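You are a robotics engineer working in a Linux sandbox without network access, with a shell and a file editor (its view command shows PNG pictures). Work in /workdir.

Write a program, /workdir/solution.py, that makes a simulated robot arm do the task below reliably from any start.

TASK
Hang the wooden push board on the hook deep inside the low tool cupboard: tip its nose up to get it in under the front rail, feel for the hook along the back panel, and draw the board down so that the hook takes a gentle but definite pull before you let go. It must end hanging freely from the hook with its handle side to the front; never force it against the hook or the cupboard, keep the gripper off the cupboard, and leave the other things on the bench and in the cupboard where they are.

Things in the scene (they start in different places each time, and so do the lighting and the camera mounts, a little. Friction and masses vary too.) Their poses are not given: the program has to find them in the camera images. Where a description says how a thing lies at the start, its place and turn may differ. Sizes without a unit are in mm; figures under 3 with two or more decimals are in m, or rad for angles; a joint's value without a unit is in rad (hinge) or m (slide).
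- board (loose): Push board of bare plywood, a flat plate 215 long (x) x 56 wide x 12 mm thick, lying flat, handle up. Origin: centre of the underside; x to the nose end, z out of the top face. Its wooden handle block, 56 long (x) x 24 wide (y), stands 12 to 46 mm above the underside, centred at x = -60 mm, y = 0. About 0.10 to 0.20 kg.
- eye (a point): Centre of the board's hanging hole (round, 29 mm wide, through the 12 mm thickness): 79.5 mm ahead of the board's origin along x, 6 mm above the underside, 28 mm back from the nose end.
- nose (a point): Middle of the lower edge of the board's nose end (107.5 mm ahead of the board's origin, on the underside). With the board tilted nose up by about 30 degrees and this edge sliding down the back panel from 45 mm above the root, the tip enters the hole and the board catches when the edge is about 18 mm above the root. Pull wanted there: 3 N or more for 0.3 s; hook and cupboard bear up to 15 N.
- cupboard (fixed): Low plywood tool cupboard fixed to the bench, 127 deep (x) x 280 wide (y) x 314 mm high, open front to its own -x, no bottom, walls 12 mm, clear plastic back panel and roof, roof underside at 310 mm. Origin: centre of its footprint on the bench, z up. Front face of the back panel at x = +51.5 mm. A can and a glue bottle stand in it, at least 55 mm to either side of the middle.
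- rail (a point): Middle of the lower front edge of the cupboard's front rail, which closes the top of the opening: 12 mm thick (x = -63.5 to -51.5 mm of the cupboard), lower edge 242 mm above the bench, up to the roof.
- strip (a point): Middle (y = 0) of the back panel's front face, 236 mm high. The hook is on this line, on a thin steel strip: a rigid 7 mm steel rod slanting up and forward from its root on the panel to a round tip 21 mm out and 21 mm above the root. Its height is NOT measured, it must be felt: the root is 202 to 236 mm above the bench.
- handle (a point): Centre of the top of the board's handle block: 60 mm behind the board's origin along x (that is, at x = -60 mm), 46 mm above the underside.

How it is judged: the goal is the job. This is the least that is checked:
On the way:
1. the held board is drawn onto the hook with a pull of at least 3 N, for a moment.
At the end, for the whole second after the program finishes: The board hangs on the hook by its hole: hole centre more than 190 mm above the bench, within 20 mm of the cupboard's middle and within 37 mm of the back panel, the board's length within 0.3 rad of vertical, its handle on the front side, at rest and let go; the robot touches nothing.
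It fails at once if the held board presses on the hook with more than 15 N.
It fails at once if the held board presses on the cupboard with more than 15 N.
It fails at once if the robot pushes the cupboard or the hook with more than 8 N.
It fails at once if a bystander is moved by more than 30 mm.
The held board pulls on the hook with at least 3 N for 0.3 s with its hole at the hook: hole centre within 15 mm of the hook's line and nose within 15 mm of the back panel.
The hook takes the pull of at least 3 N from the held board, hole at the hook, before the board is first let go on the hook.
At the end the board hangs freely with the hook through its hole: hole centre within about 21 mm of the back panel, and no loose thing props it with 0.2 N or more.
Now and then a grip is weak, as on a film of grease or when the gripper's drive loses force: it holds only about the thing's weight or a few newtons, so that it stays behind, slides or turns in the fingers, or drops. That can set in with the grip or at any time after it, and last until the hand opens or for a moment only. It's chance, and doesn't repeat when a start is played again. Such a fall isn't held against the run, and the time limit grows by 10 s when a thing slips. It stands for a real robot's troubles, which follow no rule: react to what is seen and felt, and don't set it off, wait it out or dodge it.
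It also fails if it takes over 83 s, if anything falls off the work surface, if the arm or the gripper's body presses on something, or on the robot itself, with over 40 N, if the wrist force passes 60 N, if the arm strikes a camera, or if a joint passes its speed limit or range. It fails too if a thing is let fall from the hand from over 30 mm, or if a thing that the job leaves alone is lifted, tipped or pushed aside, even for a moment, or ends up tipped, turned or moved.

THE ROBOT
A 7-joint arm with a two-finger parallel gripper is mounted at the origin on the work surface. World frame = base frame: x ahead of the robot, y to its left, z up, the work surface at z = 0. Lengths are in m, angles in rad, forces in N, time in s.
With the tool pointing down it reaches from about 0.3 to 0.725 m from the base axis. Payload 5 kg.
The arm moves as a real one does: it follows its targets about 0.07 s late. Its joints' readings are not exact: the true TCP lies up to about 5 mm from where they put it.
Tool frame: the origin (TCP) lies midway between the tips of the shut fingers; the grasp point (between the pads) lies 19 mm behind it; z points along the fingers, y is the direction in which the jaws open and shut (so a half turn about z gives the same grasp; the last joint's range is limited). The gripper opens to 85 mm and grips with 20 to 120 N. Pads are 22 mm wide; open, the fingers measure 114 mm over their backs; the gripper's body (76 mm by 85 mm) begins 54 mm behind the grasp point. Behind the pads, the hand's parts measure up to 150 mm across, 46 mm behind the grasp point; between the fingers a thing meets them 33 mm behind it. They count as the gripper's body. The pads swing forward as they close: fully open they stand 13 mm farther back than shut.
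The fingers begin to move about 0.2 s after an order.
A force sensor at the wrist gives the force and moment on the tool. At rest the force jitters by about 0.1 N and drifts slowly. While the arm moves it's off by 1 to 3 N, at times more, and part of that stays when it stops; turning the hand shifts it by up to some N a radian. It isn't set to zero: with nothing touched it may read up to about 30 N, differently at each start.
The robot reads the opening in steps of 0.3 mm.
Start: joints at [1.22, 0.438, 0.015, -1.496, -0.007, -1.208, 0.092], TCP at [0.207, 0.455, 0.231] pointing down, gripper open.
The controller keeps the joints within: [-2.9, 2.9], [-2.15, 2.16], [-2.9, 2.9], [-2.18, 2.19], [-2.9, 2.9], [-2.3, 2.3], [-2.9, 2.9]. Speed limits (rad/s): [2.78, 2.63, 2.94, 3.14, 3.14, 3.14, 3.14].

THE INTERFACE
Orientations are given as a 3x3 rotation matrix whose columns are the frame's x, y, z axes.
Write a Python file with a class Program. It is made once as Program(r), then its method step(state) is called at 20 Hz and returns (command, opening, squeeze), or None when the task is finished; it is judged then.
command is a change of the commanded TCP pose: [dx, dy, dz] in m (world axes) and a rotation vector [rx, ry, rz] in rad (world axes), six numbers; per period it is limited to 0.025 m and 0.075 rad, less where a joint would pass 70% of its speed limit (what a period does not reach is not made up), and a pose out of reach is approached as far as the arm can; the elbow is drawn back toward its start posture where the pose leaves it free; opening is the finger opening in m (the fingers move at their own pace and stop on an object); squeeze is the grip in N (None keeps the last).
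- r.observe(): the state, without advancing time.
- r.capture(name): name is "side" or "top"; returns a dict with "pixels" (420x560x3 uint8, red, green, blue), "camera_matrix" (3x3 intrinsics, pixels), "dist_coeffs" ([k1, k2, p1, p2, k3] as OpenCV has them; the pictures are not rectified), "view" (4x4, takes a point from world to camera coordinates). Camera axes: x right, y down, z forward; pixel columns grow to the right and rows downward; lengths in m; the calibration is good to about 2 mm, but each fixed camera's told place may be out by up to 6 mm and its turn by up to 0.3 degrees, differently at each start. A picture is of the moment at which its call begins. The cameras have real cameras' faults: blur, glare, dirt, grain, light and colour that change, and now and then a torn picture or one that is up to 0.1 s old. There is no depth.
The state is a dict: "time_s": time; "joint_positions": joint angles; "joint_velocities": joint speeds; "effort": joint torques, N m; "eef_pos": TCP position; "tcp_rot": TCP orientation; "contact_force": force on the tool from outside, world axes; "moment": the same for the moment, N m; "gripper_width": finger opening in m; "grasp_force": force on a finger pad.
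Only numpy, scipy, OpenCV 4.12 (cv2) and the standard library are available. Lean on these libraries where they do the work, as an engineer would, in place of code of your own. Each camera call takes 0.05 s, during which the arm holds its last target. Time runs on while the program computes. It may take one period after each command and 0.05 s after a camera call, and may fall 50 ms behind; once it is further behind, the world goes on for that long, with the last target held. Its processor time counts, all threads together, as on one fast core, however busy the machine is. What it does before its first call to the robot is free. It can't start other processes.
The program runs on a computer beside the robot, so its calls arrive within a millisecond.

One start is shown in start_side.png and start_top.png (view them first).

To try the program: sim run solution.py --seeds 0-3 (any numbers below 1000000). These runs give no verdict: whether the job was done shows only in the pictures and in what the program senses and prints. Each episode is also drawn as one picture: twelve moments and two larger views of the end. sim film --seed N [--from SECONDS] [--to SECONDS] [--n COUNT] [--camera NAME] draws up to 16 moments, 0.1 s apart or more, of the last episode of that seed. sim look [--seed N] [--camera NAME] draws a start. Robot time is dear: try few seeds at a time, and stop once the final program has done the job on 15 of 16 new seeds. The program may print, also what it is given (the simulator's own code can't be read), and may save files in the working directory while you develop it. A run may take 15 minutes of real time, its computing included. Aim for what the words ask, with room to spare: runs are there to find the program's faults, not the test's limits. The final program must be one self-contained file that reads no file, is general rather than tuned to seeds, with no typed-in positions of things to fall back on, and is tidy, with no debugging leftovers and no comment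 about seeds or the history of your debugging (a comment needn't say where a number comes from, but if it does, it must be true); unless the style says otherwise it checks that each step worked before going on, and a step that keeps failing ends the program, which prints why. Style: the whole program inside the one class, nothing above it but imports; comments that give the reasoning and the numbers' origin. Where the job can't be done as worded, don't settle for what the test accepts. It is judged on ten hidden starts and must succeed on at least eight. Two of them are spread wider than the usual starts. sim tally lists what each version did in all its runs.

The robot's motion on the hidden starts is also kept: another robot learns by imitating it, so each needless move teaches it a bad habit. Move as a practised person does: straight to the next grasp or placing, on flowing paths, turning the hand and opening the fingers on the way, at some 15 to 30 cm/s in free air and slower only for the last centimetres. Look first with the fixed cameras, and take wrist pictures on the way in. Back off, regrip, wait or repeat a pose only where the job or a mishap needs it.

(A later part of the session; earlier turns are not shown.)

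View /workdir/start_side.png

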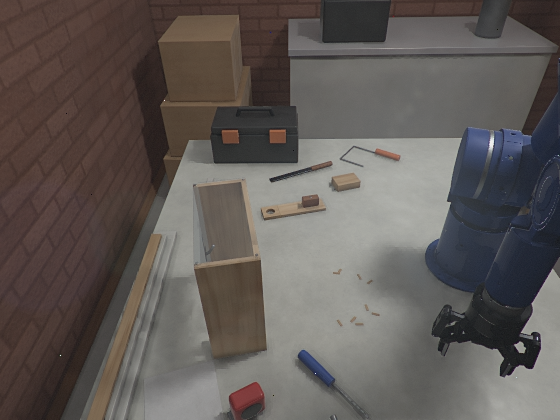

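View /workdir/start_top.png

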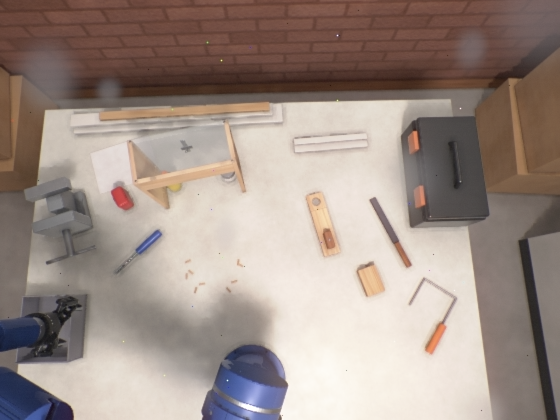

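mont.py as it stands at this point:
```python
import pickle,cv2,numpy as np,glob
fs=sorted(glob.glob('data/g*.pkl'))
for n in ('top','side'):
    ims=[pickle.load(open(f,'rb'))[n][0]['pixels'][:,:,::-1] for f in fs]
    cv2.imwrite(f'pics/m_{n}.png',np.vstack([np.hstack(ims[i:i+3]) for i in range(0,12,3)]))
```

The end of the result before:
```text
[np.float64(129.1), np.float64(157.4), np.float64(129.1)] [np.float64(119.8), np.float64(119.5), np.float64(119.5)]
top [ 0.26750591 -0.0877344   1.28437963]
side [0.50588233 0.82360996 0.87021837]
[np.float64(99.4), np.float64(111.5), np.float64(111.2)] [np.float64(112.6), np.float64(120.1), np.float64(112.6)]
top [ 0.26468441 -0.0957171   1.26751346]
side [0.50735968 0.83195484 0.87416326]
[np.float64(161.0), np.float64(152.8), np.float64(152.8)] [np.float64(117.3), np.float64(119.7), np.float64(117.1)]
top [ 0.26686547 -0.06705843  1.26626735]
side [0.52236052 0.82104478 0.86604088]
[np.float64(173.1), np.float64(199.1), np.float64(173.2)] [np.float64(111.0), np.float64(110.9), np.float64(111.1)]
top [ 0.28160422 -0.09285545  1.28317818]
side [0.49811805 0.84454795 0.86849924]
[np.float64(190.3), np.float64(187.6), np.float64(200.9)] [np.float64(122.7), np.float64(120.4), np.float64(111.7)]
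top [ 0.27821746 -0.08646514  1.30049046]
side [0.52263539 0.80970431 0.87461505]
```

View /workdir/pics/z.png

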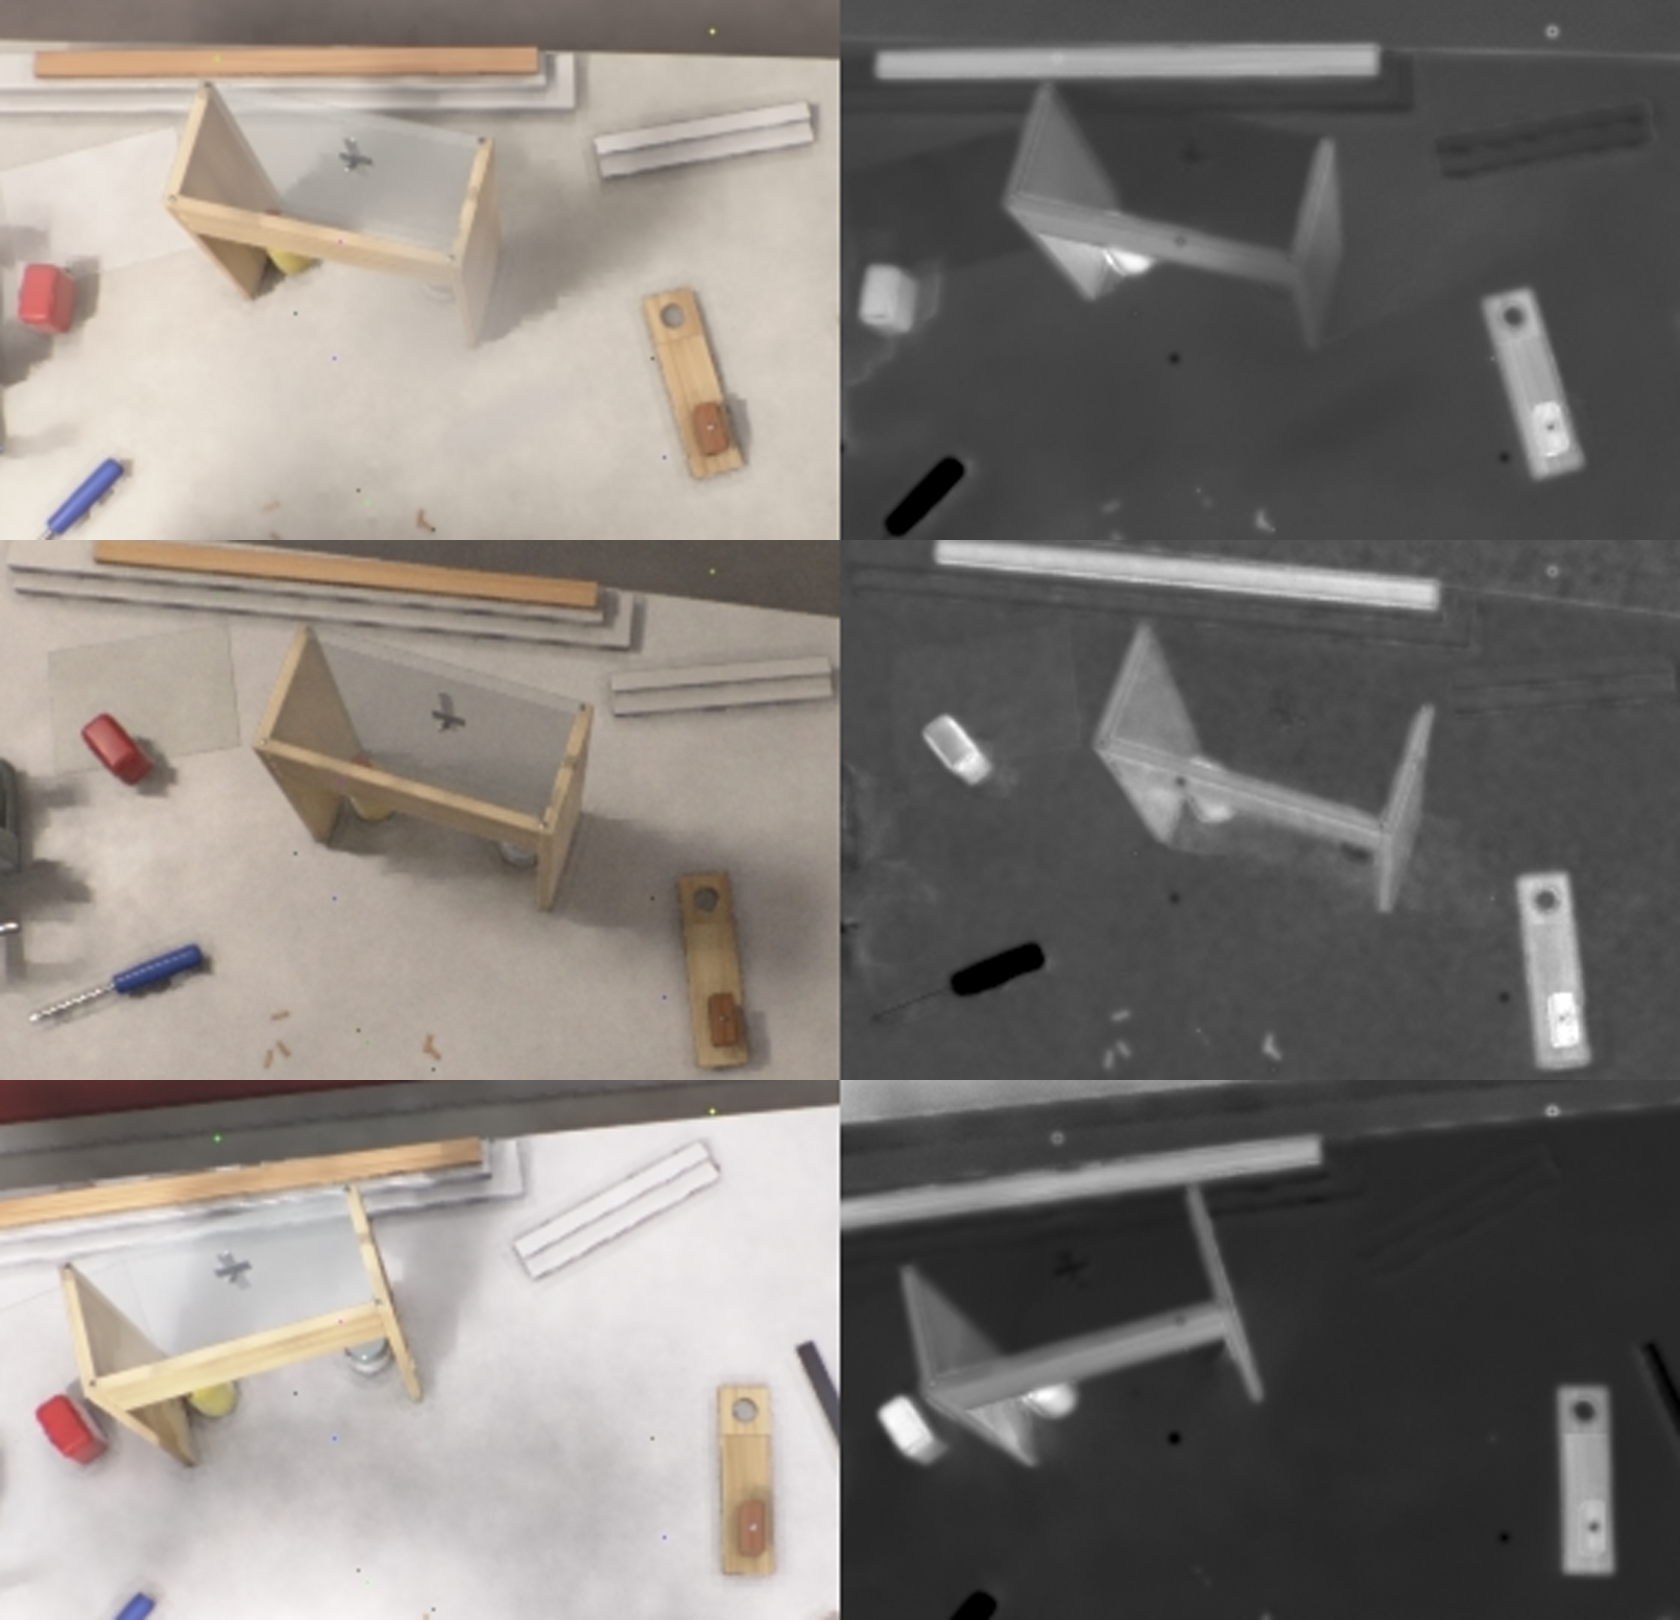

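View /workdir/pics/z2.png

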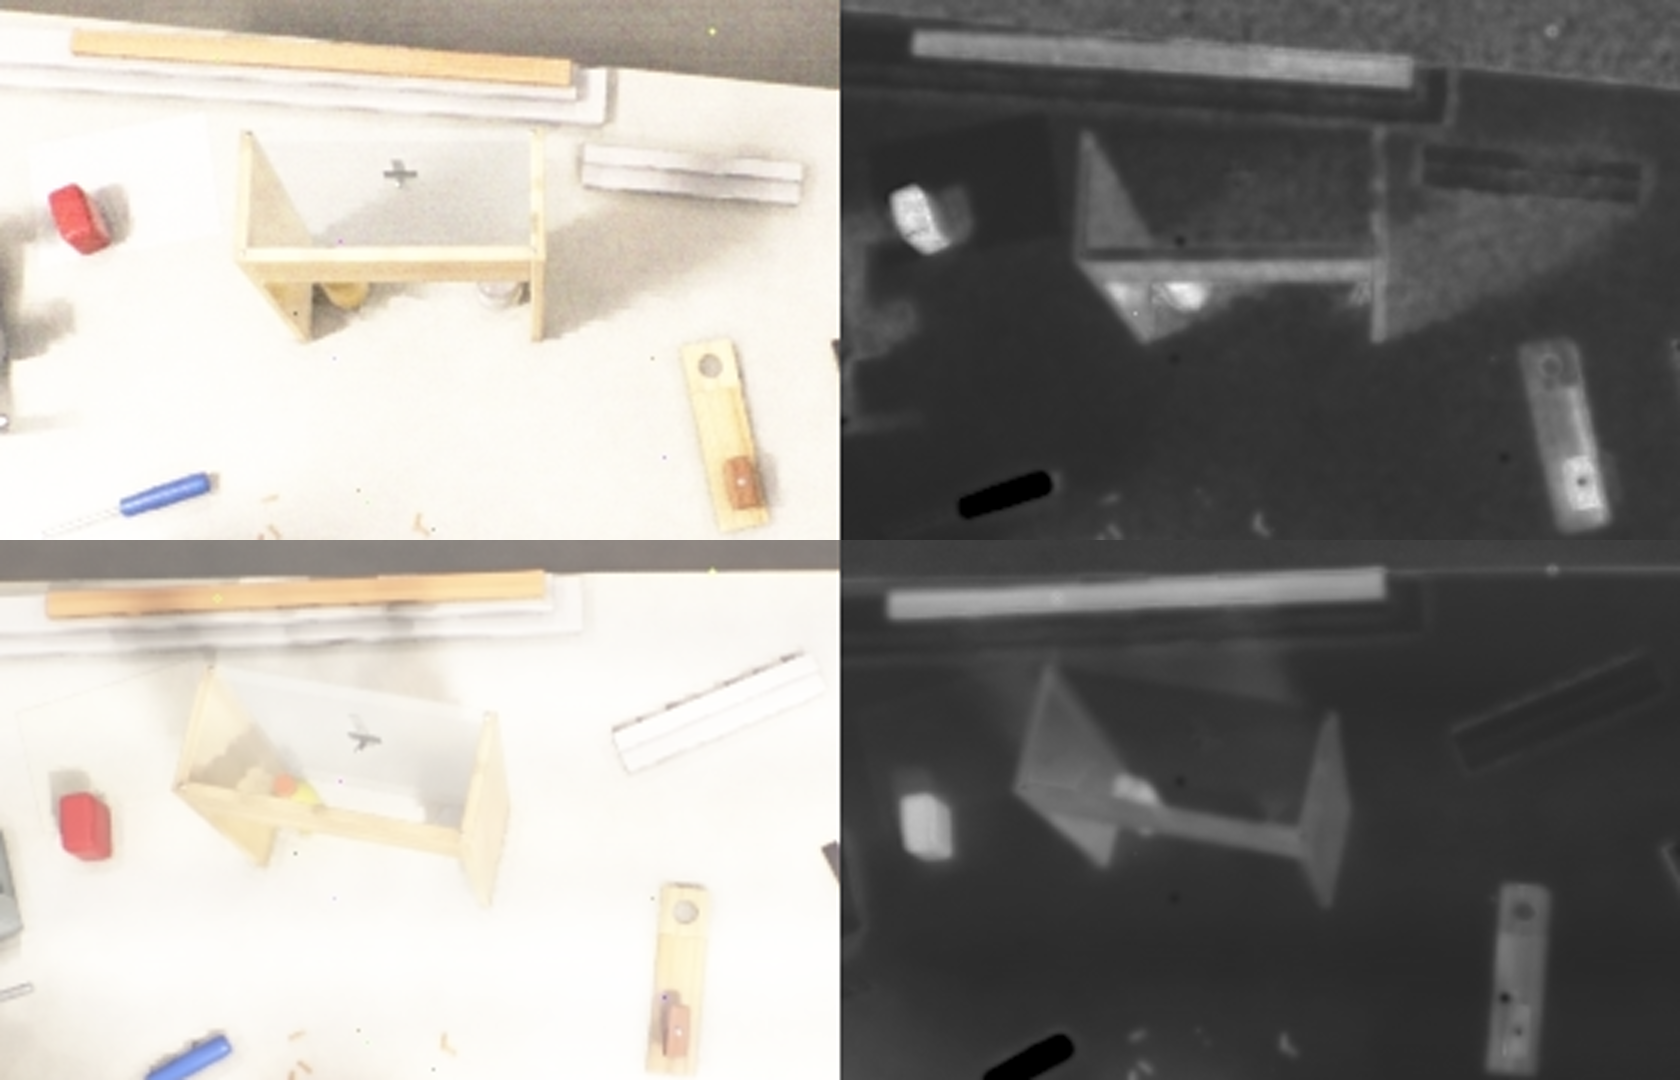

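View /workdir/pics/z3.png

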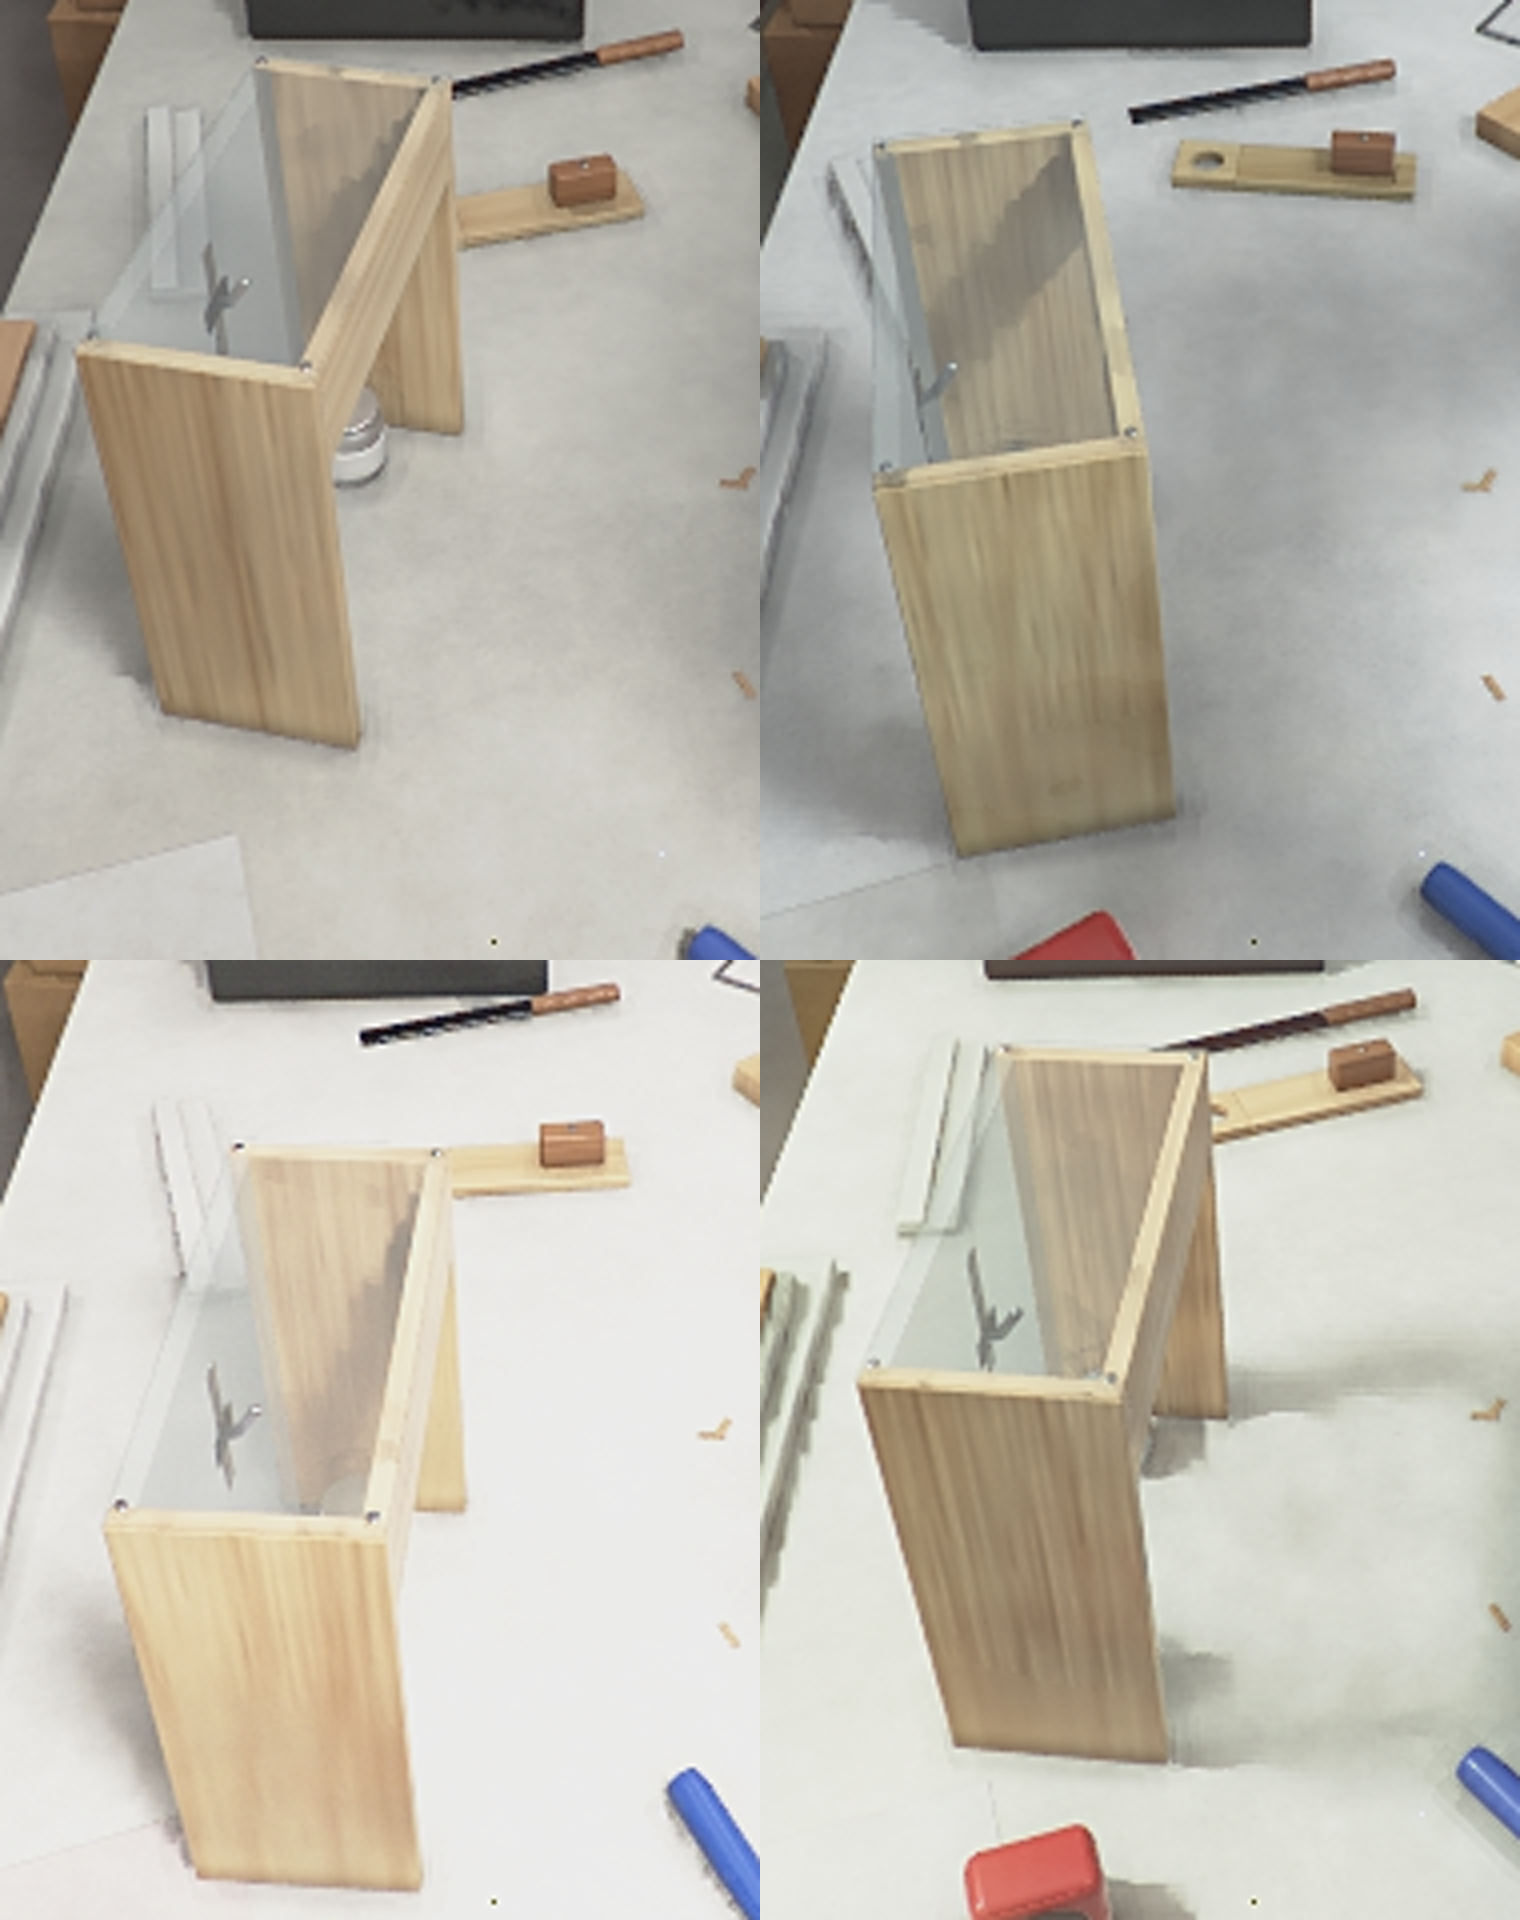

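```bash
cd /workdir; cat > vis.py <<'E'
import itertools
import cv2
import numpy as np
from scipy.ndimage import gaussian_filter1d, maximum_filter
from scipy.optimize import least_squares
from scipy.spatial.transform import Rotation


class Program:
    # Shapes as (low corner, high corner) boxes in their own frames, from the task's figures.
    BOARD = np.array([[[-107.5, -28, 0], [107.5, 28, 12]],
                      [[-88, -12, 12], [-32, 12, 46]]]) / 1000
    CUPBOARD = np.array([[[-63.5, -140, 0], [63.5, -128, 310]],
                         [[-63.5, 128, 0], [63.5, 140, 310]],
                         [[-63.5, -128, 242], [-51.5, 128, 310]]]) / 1000
    EYE = np.array([0.0795, 0.0, 0.006])
    EYE_RADIUS = 0.0145

    # ---------------------------------------------------------------- geometry

    @staticmethod
    def pose(position=(0, 0, 0), yaw=0.0, tilt=0.0, roll=0.0):
        """4x4 pose; a positive tilt raises the frame's x axis (the board's nose)."""
        T = np.eye(4)
        T[:3, :3] = Rotation.from_euler("ZYX", [yaw, -tilt, roll]).as_matrix()
        T[:3, 3] = position
        return T

    @staticmethod
    def apply(T, points):
        return np.asarray(points) @ T[:3, :3].T + T[:3, 3]

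    # ------------------------------------------------------------------ vision

    def look(self, frames=3):
        """Both cameras' views as 'woodness' images: yellow over blue, which shadows and
        exposure hardly change. The median of three frames drops a torn or late one."""
        views = []
        for name in ("top", "side"):
            stack = []
            for _ in range(frames):
                shot = self.r.capture(name)
                rgb = cv2.GaussianBlur(shot["pixels"].astype(np.float32), (0, 0), 0.7)
                wood = np.log((rgb[..., 0] + rgb[..., 1] + 20) / (2 * rgb[..., 2] + 20))
                stack.append(wood - np.median(wood[::8, ::8]))
            K = np.array(shot["camera_matrix"])
            wood = np.sort(stack, axis=0)[frames // 2]
            views.append({"name": name, "K": K, "view": np.array(shot["view"]),
                          "wood": cv2.undistort(wood, K, np.array(shot["dist_coeffs"]))})
        return views

    def project(self, view, points):
        q = self.apply(view["view"], points) @ view["K"].T
        return q[..., :2] / q[..., 2:]

    @staticmethod
    def sample(image, pixels):
        return cv2.remap(image, pixels.astype(np.float32), None, cv2.INTER_LINEAR,
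                         borderMode=cv2.BORDER_REPLICATE)

    @staticmethod
    def covered(boxes, eye, points):
        """Whether the sight lines from eye through the points meet any of the boxes."""
        t = (boxes[:, :, None] - eye) / (points - eye + 1e-12)
        return (t.min(1).max(-1) < t.max(1).min(-1)).any(0)

    def outline(self, boxes, T, view, spacing, clutter=None):
        """Points on a shape's silhouette and their outward directions, in its own frame.
        clutter is another (boxes, pose) of wood, against which the outline does not show."""
        eye = np.linalg.inv(view["view"] @ T)[:3, 3]
        points, outward = [], []
        for box, axis, i, j in itertools.product(boxes, range(3), (0, 1), (0, 1)):
            a, b = (axis + 1) % 3, (axis + 2) % 3
            if ((eye[a] > box[i, a]) == i) == ((eye[b] > box[j, b]) == j):
                continue                    # both faces at this edge seen, or neither
            length = box[1, axis] - box[0, axis]
            n = max(1, round(length / spacing))
            p = np.zeros((n, 3))
            p[:, a], p[:, b] = box[i, a], box[j, b]
            p[:, axis] = box[0, axis] + (np.arange(n) + 0.5) * length / n
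            out = np.cross(np.eye(3)[axis], p[0] - eye)
            out *= np.sign(out @ (p[0] - box.mean(0))) / np.linalg.norm(out)
            points.append(p)
            outward.append(np.tile(out, (n, 1)))
        points, outward = np.vstack(points), np.vstack(outward)
        clear = ~(self.covered(boxes, eye, points + 0.001 * outward)
                  | self.covered(boxes, eye, points + 0.008 * outward))
        points, outward = points[clear], outward[clear]
        sight = (eye - self.EYE) / np.linalg.norm(eye - self.EYE)
        if boxes is self.BOARD and abs(sight[2]) > 0.7:
            # The hole shows between its upper rim on the near side and its lower on the far.
            angle = np.linspace(0, 2 * np.pi, round(0.1 / spacing) + 4, endpoint=False)
            radial = np.c_[np.cos(angle), np.sin(angle), 0 * angle]
            rim = self.EYE + self.EYE_RADIUS * radial
            rim[:, 2] += self.EYE[2] * np.sign(radial @ sight * sight[2])
            inward = np.outer(radial @ sight, sight) - radial
            points = np.vstack([points, rim])
            outward = np.vstack([outward, inward / np.linalg.norm(inward, axis=1)[:, None]])
        if clutter is not None:
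            M = np.linalg.inv(clutter[1]) @ T
            clear = ~self.covered(clutter[0], self.apply(M, eye), self.apply(M, points + 0.006 * outward))
            clear &= ~self.covered(clutter[0], self.apply(M, eye), self.apply(M, points - 0.006 * outward))
            points, outward = points[clear], outward[clear]
        return points, outward

    def search(self, boxes, view, low, high, yaws, step, count):
        """The best-matching upright poses of a shape on a grid over part of the bench."""
        wood = cv2.GaussianBlur(view["wood"], (0, 0), 1.0)
        xs, ys = (np.arange(a, b, step) for a, b in zip(low, high))
        grid = np.stack(np.meshgrid(xs, ys, [0.0], indexing="ij"), -1).reshape(-1, 3)
        P = view["K"] @ view["view"][:3]
        base = (grid @ P[:, :3].T + P[:, 3]).astype(np.float32)
        scores = []
        for yaw in yaws:
            T = self.pose([xs.mean(), ys.mean(), 0], yaw)
            points, outward = self.outline(boxes, T, view, 0.04)
            sides = []
            for reach in (-0.008, 0.008):
                offset = ((points + reach * outward) @ (P[:, :3] @ T[:3, :3]).T).astype(np.float32)
                u, v, w = (offset[:, k, None] + base[:, k] for k in range(3))
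                sides.append(cv2.remap(wood, u / w, v / w, cv2.INTER_NEAREST))
            # Clipped, so that an outline faint all round beats one vivid edge.
            scores.append(np.clip(sides[0] - sides[1], -0.08, 0.08).mean(0).reshape(len(xs), len(ys)))
        scores = np.array(scores)
        peaks = np.argwhere(scores == maximum_filter(scores, 3))
        peaks = peaks[np.argsort(-scores[tuple(peaks.T)])[:count]]
        return [self.pose([xs[i], ys[j], 0], yaws[k]) for k, i, j in peaks]

    def edges(self, view, T, points, outward, reach):
        """Looks along each outline point's normal for the step from wood to background."""
        at = self.project(view, self.apply(T, points))
        normal = self.project(view, self.apply(T, points + 0.001 * outward)) - at
        normal /= np.linalg.norm(normal, axis=1)[:, None]
        offsets = np.arange(-reach - 2, reach + 2.01, 0.25)
        profile = self.sample(view["wood"], at[:, None] + offsets[:, None] * normal[:, None])
        fall = -4 * gaussian_filter1d(profile, 2.5, axis=1, order=1)[:, 8:-8]
        best = np.argmax(fall * np.exp(-0.5 * (offsets[8:-8] / reach) ** 2), axis=1)
        strength = fall[np.arange(len(best)), best]
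        found = (strength > 0.008) & (best > 0) & (best < fall.shape[1] - 1)
        weight = found * np.minimum(1, strength / (0.6 * np.percentile(strength, 70).clip(0.01)))
        return at + offsets[8:-8][best, None] * normal, normal, weight

    def fit(self, boxes, views, pose_of, sigma, reaches, camera_sigma=0.0, clutter=None):
        """Fits pose_of(x) to the outlines in the views; sigma is the prior spread of x.
        Each view also has a shift of its camera and a swelling of the outline by colour bleed.
        Returns the pose, per view the share of the outline found, and the camera shifts."""
        n = len(sigma)
        scale = np.r_[sigma, np.tile([camera_sigma] * 3 + [0.4], len(views))]
        z = np.zeros(len(scale))

        def shifted(T, shift):
            T = T.copy()
            T[:3, 3] += shift
            return T

        def misses(z):
            x = z * scale
            T = pose_of(x[:n])
            return [((self.project(view, self.apply(T, points) + extra[:3]) - at) * normal).sum(1) + extra[3]
                    for view, (points, at, normal, _), extra in zip(views, seen, x[n:].reshape(-1, 4))]

        def residuals(z):
            return np.concatenate([m * s[3] for m, s in zip(misses(z), seen)] + [z])

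        for reach in reaches:
            x = z * scale
            seen = []
            for view, extra in zip(views, x[n:].reshape(-1, 4)):
                T = shifted(pose_of(x[:n]), extra[:3])
                points, outward = self.outline(boxes, T, view, 0.008, clutter)
                if len(points) < 3:
                    seen.append((np.zeros((1, 3)), np.zeros((1, 2)), np.zeros((1, 2)), np.zeros(1)))
                else:
                    seen.append((points, *self.edges(view, T, points, outward, reach)))
            count = sum(len(s[0]) for s in seen)

            def loss(r2, count=count, c2=(reach / 4) ** 2):
                rho = np.array([r2, np.ones_like(r2), np.zeros_like(r2)])
                t = 1 + r2[:count] / c2
                rho[0, :count], rho[1, :count] = c2 * np.log(t), 1 / t
                return rho

            z = least_squares(residuals, z, loss=loss, max_nfev=5).x
        x = z * scale
        shares = [np.mean((np.abs(m) < 1) & (s[3] > 0.3)) for m, s in zip(misses(z), seen)]
        return pose_of(x[:n]), np.array(shares), x[n:].reshape(-1, 4)[:, :3]

    def locate(self, boxes, views, starts, clutter=None):
        """Picks the best of some rough upright poses in the top view, then fits it to both."""
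        def on_bench(T):
            return lambda x: T @ self.pose([x[0], x[1], 0], x[2])

        sigma = [0.02, 0.02, 0.2]
        tries = [self.fit(boxes, views[:1], on_bench(T), sigma, (5, 2.5), 0, clutter) for T in starts]
        best = max(tries, key=lambda t: t[1][0])[0]
        return self.fit(boxes, views, on_bench(best), sigma, (6, 3, 2), 0.004, clutter)
E
cat > tv.py <<'E'
import pickle,cv2,numpy as np,glob,time,sys
from vis import Program
cv2.setNumThreads(1)
np.set_printoptions(precision=4,suppress=True,linewidth=200)
class R:
    def __init__(s,d): s.d=d; s.i={'top':0,'side':0}
    def capture(s,n): s.i[n]+=1; return s.d[n][(s.i[n]-1)%len(s.d[n])]
def draw(p,im,v,boxes,T,shift,cl=None):
    T=T.copy();T[:3,3]+=shift
    pts,_=p.outline(boxes,T,v,0.008,cl)
    for q in p.project(v,p.apply(T,pts)): cv2.circle(im,tuple(np.round((q+.5)*3-.5).astype(int)),1,(255,0,0),-1)
tiles={0:[],1:[]}
if __name__=='__main__':
  for f in sorted(glob.glob('data/g*.pkl')):
    d=pickle.load(open(f,'rb'));p=Program();p.r=R(d)
    t0=time.process_time();vs=p.look();t1=time.process_time()
    st=p.search(p.CUPBOARD,vs[0],(0.45,-0.15),(0.85,0.45),np.arange(-.7,.8,.08),0.01,3);t2=time.process_time()
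    C,sc,shc=p.locate(p.CUPBOARD,vs,st);t3=time.process_time()
    cl=(p.CUPBOARD,C)
    st=p.search(p.BOARD,vs[0],(0.25,-0.55),(0.75,0.1),np.arange(-1.2,1.2,.12),0.01,3);t4=time.process_time()
    B,sb,shb=p.locate(p.BOARD,vs,st,cl);t5=time.process_time()
    y=lambda T:np.r_[T[:2,3],np.arctan2(T[1,0],T[0,0])]
    print(f,y(C),sc.round(2),(shc*1000).round(1).ravel(),y(B),sb.round(2),(shb*1000).round(1).ravel(),np.diff([t0,t1,t2,t3,t4,t5]).round(2))
    for k,v in enumerate(vs):
        c=d[v['name']][0]
        im=cv2.resize(cv2.undistort(c['pixels'],c['camera_matrix'],c['dist_coeffs'])[...,::-1],None,fx=3,fy=3,interpolation=cv2.INTER_CUBIC)
        draw(p,im,v,p.CUPBOARD,C,shc[k]);draw(p,im,v,p.BOARD,B,shb[k],cl)
        tiles[k].append(im[330:810,320:1140] if k==0 else im[470:1200,480:1000])
  cv2.imwrite('pics/t0.png',np.vstack([np.hstack(tiles[0][i:i+3]) for i in range(0,12,3)]))
  cv2.imwrite('pics/t1.png',np.vstack([np.hstack(tiles[1][i:i+4]) for i in range(0,12,4)]))
E
OMP_NUM_THREADS=1 OPENBLAS_NUM_THREADS=1 python3 tv.py
```

View /workdir/pics/t0.png

```text
data/g00.pkl [ 0.6579  0.1059 -0.1922] [0.9 0.8] [ 1.8  0.   0.9 -1.9 -0.  -5.2] [ 0.5339 -0.2649  0.2749] [1. 1.] [ 0.6 -2.3 -0.6 -0.6  2.4 -3.5] [0.15 0.2  0.2  0.08 0.13]
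data/g01.pkl [ 0.6278  0.0561 -0.164 ] [0.92 0.84] [ 0.2 -0.8  0.8 -0.3  0.8  0.1] [ 0.5002 -0.2629  0.2073] [1. 1.] [-0.9 -1.3 -0.2  1.   1.3 -2.3] [0.57 0.08 0.12 0.06 0.1 ]
data/g02.pkl [0.6619 0.1684 0.1789] [0.92 0.84] [-1.8  3.9 -0.8  1.9 -4.1 -1.4] [ 0.4908 -0.3314 -0.1265] [1. 1.] [-1.   2.  -1.9  1.  -2.1  2.4] [0.38 0.1  0.15 0.06 0.13]
data/g03.pkl [ 0.6692  0.0921 -0.1645] [0.94 0.9 ] [-1.   0.4 -3.4  1.1 -0.4 -2.5] [ 0.5534 -0.3236  0.4464] [1. 1.] [-2.  -0.5 -1.3  2.1  0.5 -1.1] [0.6  0.13 0.16 0.13 0.17]
data/g04.pkl [0.6423 0.1221 0.0313] [0.9  0.95] [-0.6 -0.8 -0.5  0.6  0.8 -0.8] [ 0.5532 -0.2629  0.2057] [1. 1.] [-0.7 -0.3 -1.1  0.7  0.3 -0.8] [0.17 0.17 0.18 0.08 0.16]
data/g05.pkl [ 0.6457  0.1554 -0.0473] [0.91 0.83] [-0.9 -1.4  1.   0.9  1.5  1.9] [ 0.5174 -0.2046 -0.292 ] [1. 1.] [ 0.9 -0.4 -0.8 -0.9  0.5 -1. ] [0.23 0.14 0.26 0.12 0.14]
data/g06.pkl [ 0.6242  0.2239 -0.0845] [0.84 0.95] [-1.2  0.3 -1.   1.3 -0.4 -0.7] [ 0.5201 -0.2673  0.0492] [1. 1.] [-1.8 -0.8 -1.6  1.9  0.8 -1.4] [0.37 0.09 0.14 0.06 0.12]
data/g07.pkl [ 0.632   0.1576 -0.1061] [0.87 0.97] [-1.8 -0.5 -0.9  1.9  0.5 -0.5] [ 0.501 -0.335  0.323] [1. 1.] [-1.5 -0.3 -0.8  1.6  0.3 -1. ] [0.34 0.15 0.2  0.09 0.16]
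data/g08.pkl [0.6042 0.2475 0.1165] [0.94 0.74] [ 0.5  1.5  3.3 -0.6 -1.6  2. ] [ 0.537  -0.2671  0.2708] [1. 1.] [ 1.   2.2 -0.7 -1.1 -2.3  2.6] [0.27 0.16 0.23 0.09 0.19]
data/g09.pkl [0.6425 0.071  0.1153] [0.87 0.81] [ 1.3 -2.4  4.5 -1.4  2.5 -7.3] [ 0.5092 -0.2887  0.2716] [0.84 1.  ] [ 1.  -3.8 -0.  -1.   4.  -5.6] [0.19 0.2  0.3  0.11 0.27]
data/g10.pkl [ 0.669   0.0518 -0.1384] [0.9  0.92] [-2.1 -1.1 -4.1  2.2  1.1 -0.2] [ 0.5005 -0.2627  0.1096] [1. 1.] [-2.7 -1.3 -1.3  2.8  1.4 -2.4] [0.13 0.08 0.1  0.04 0.1 ]
data/g11.pkl [ 0.6153  0.1126 -0.1854] [0.91 0.83] [-6.1  0.4 -4.3  6.4 -0.4  3.1] [ 0.4424 -0.2305 -0.1065] [0.91 1.  ] [-5.3  1.4 -0.7  5.5 -1.4  0.4] [0.16 0.09 0.14 0.06 0.09]
```

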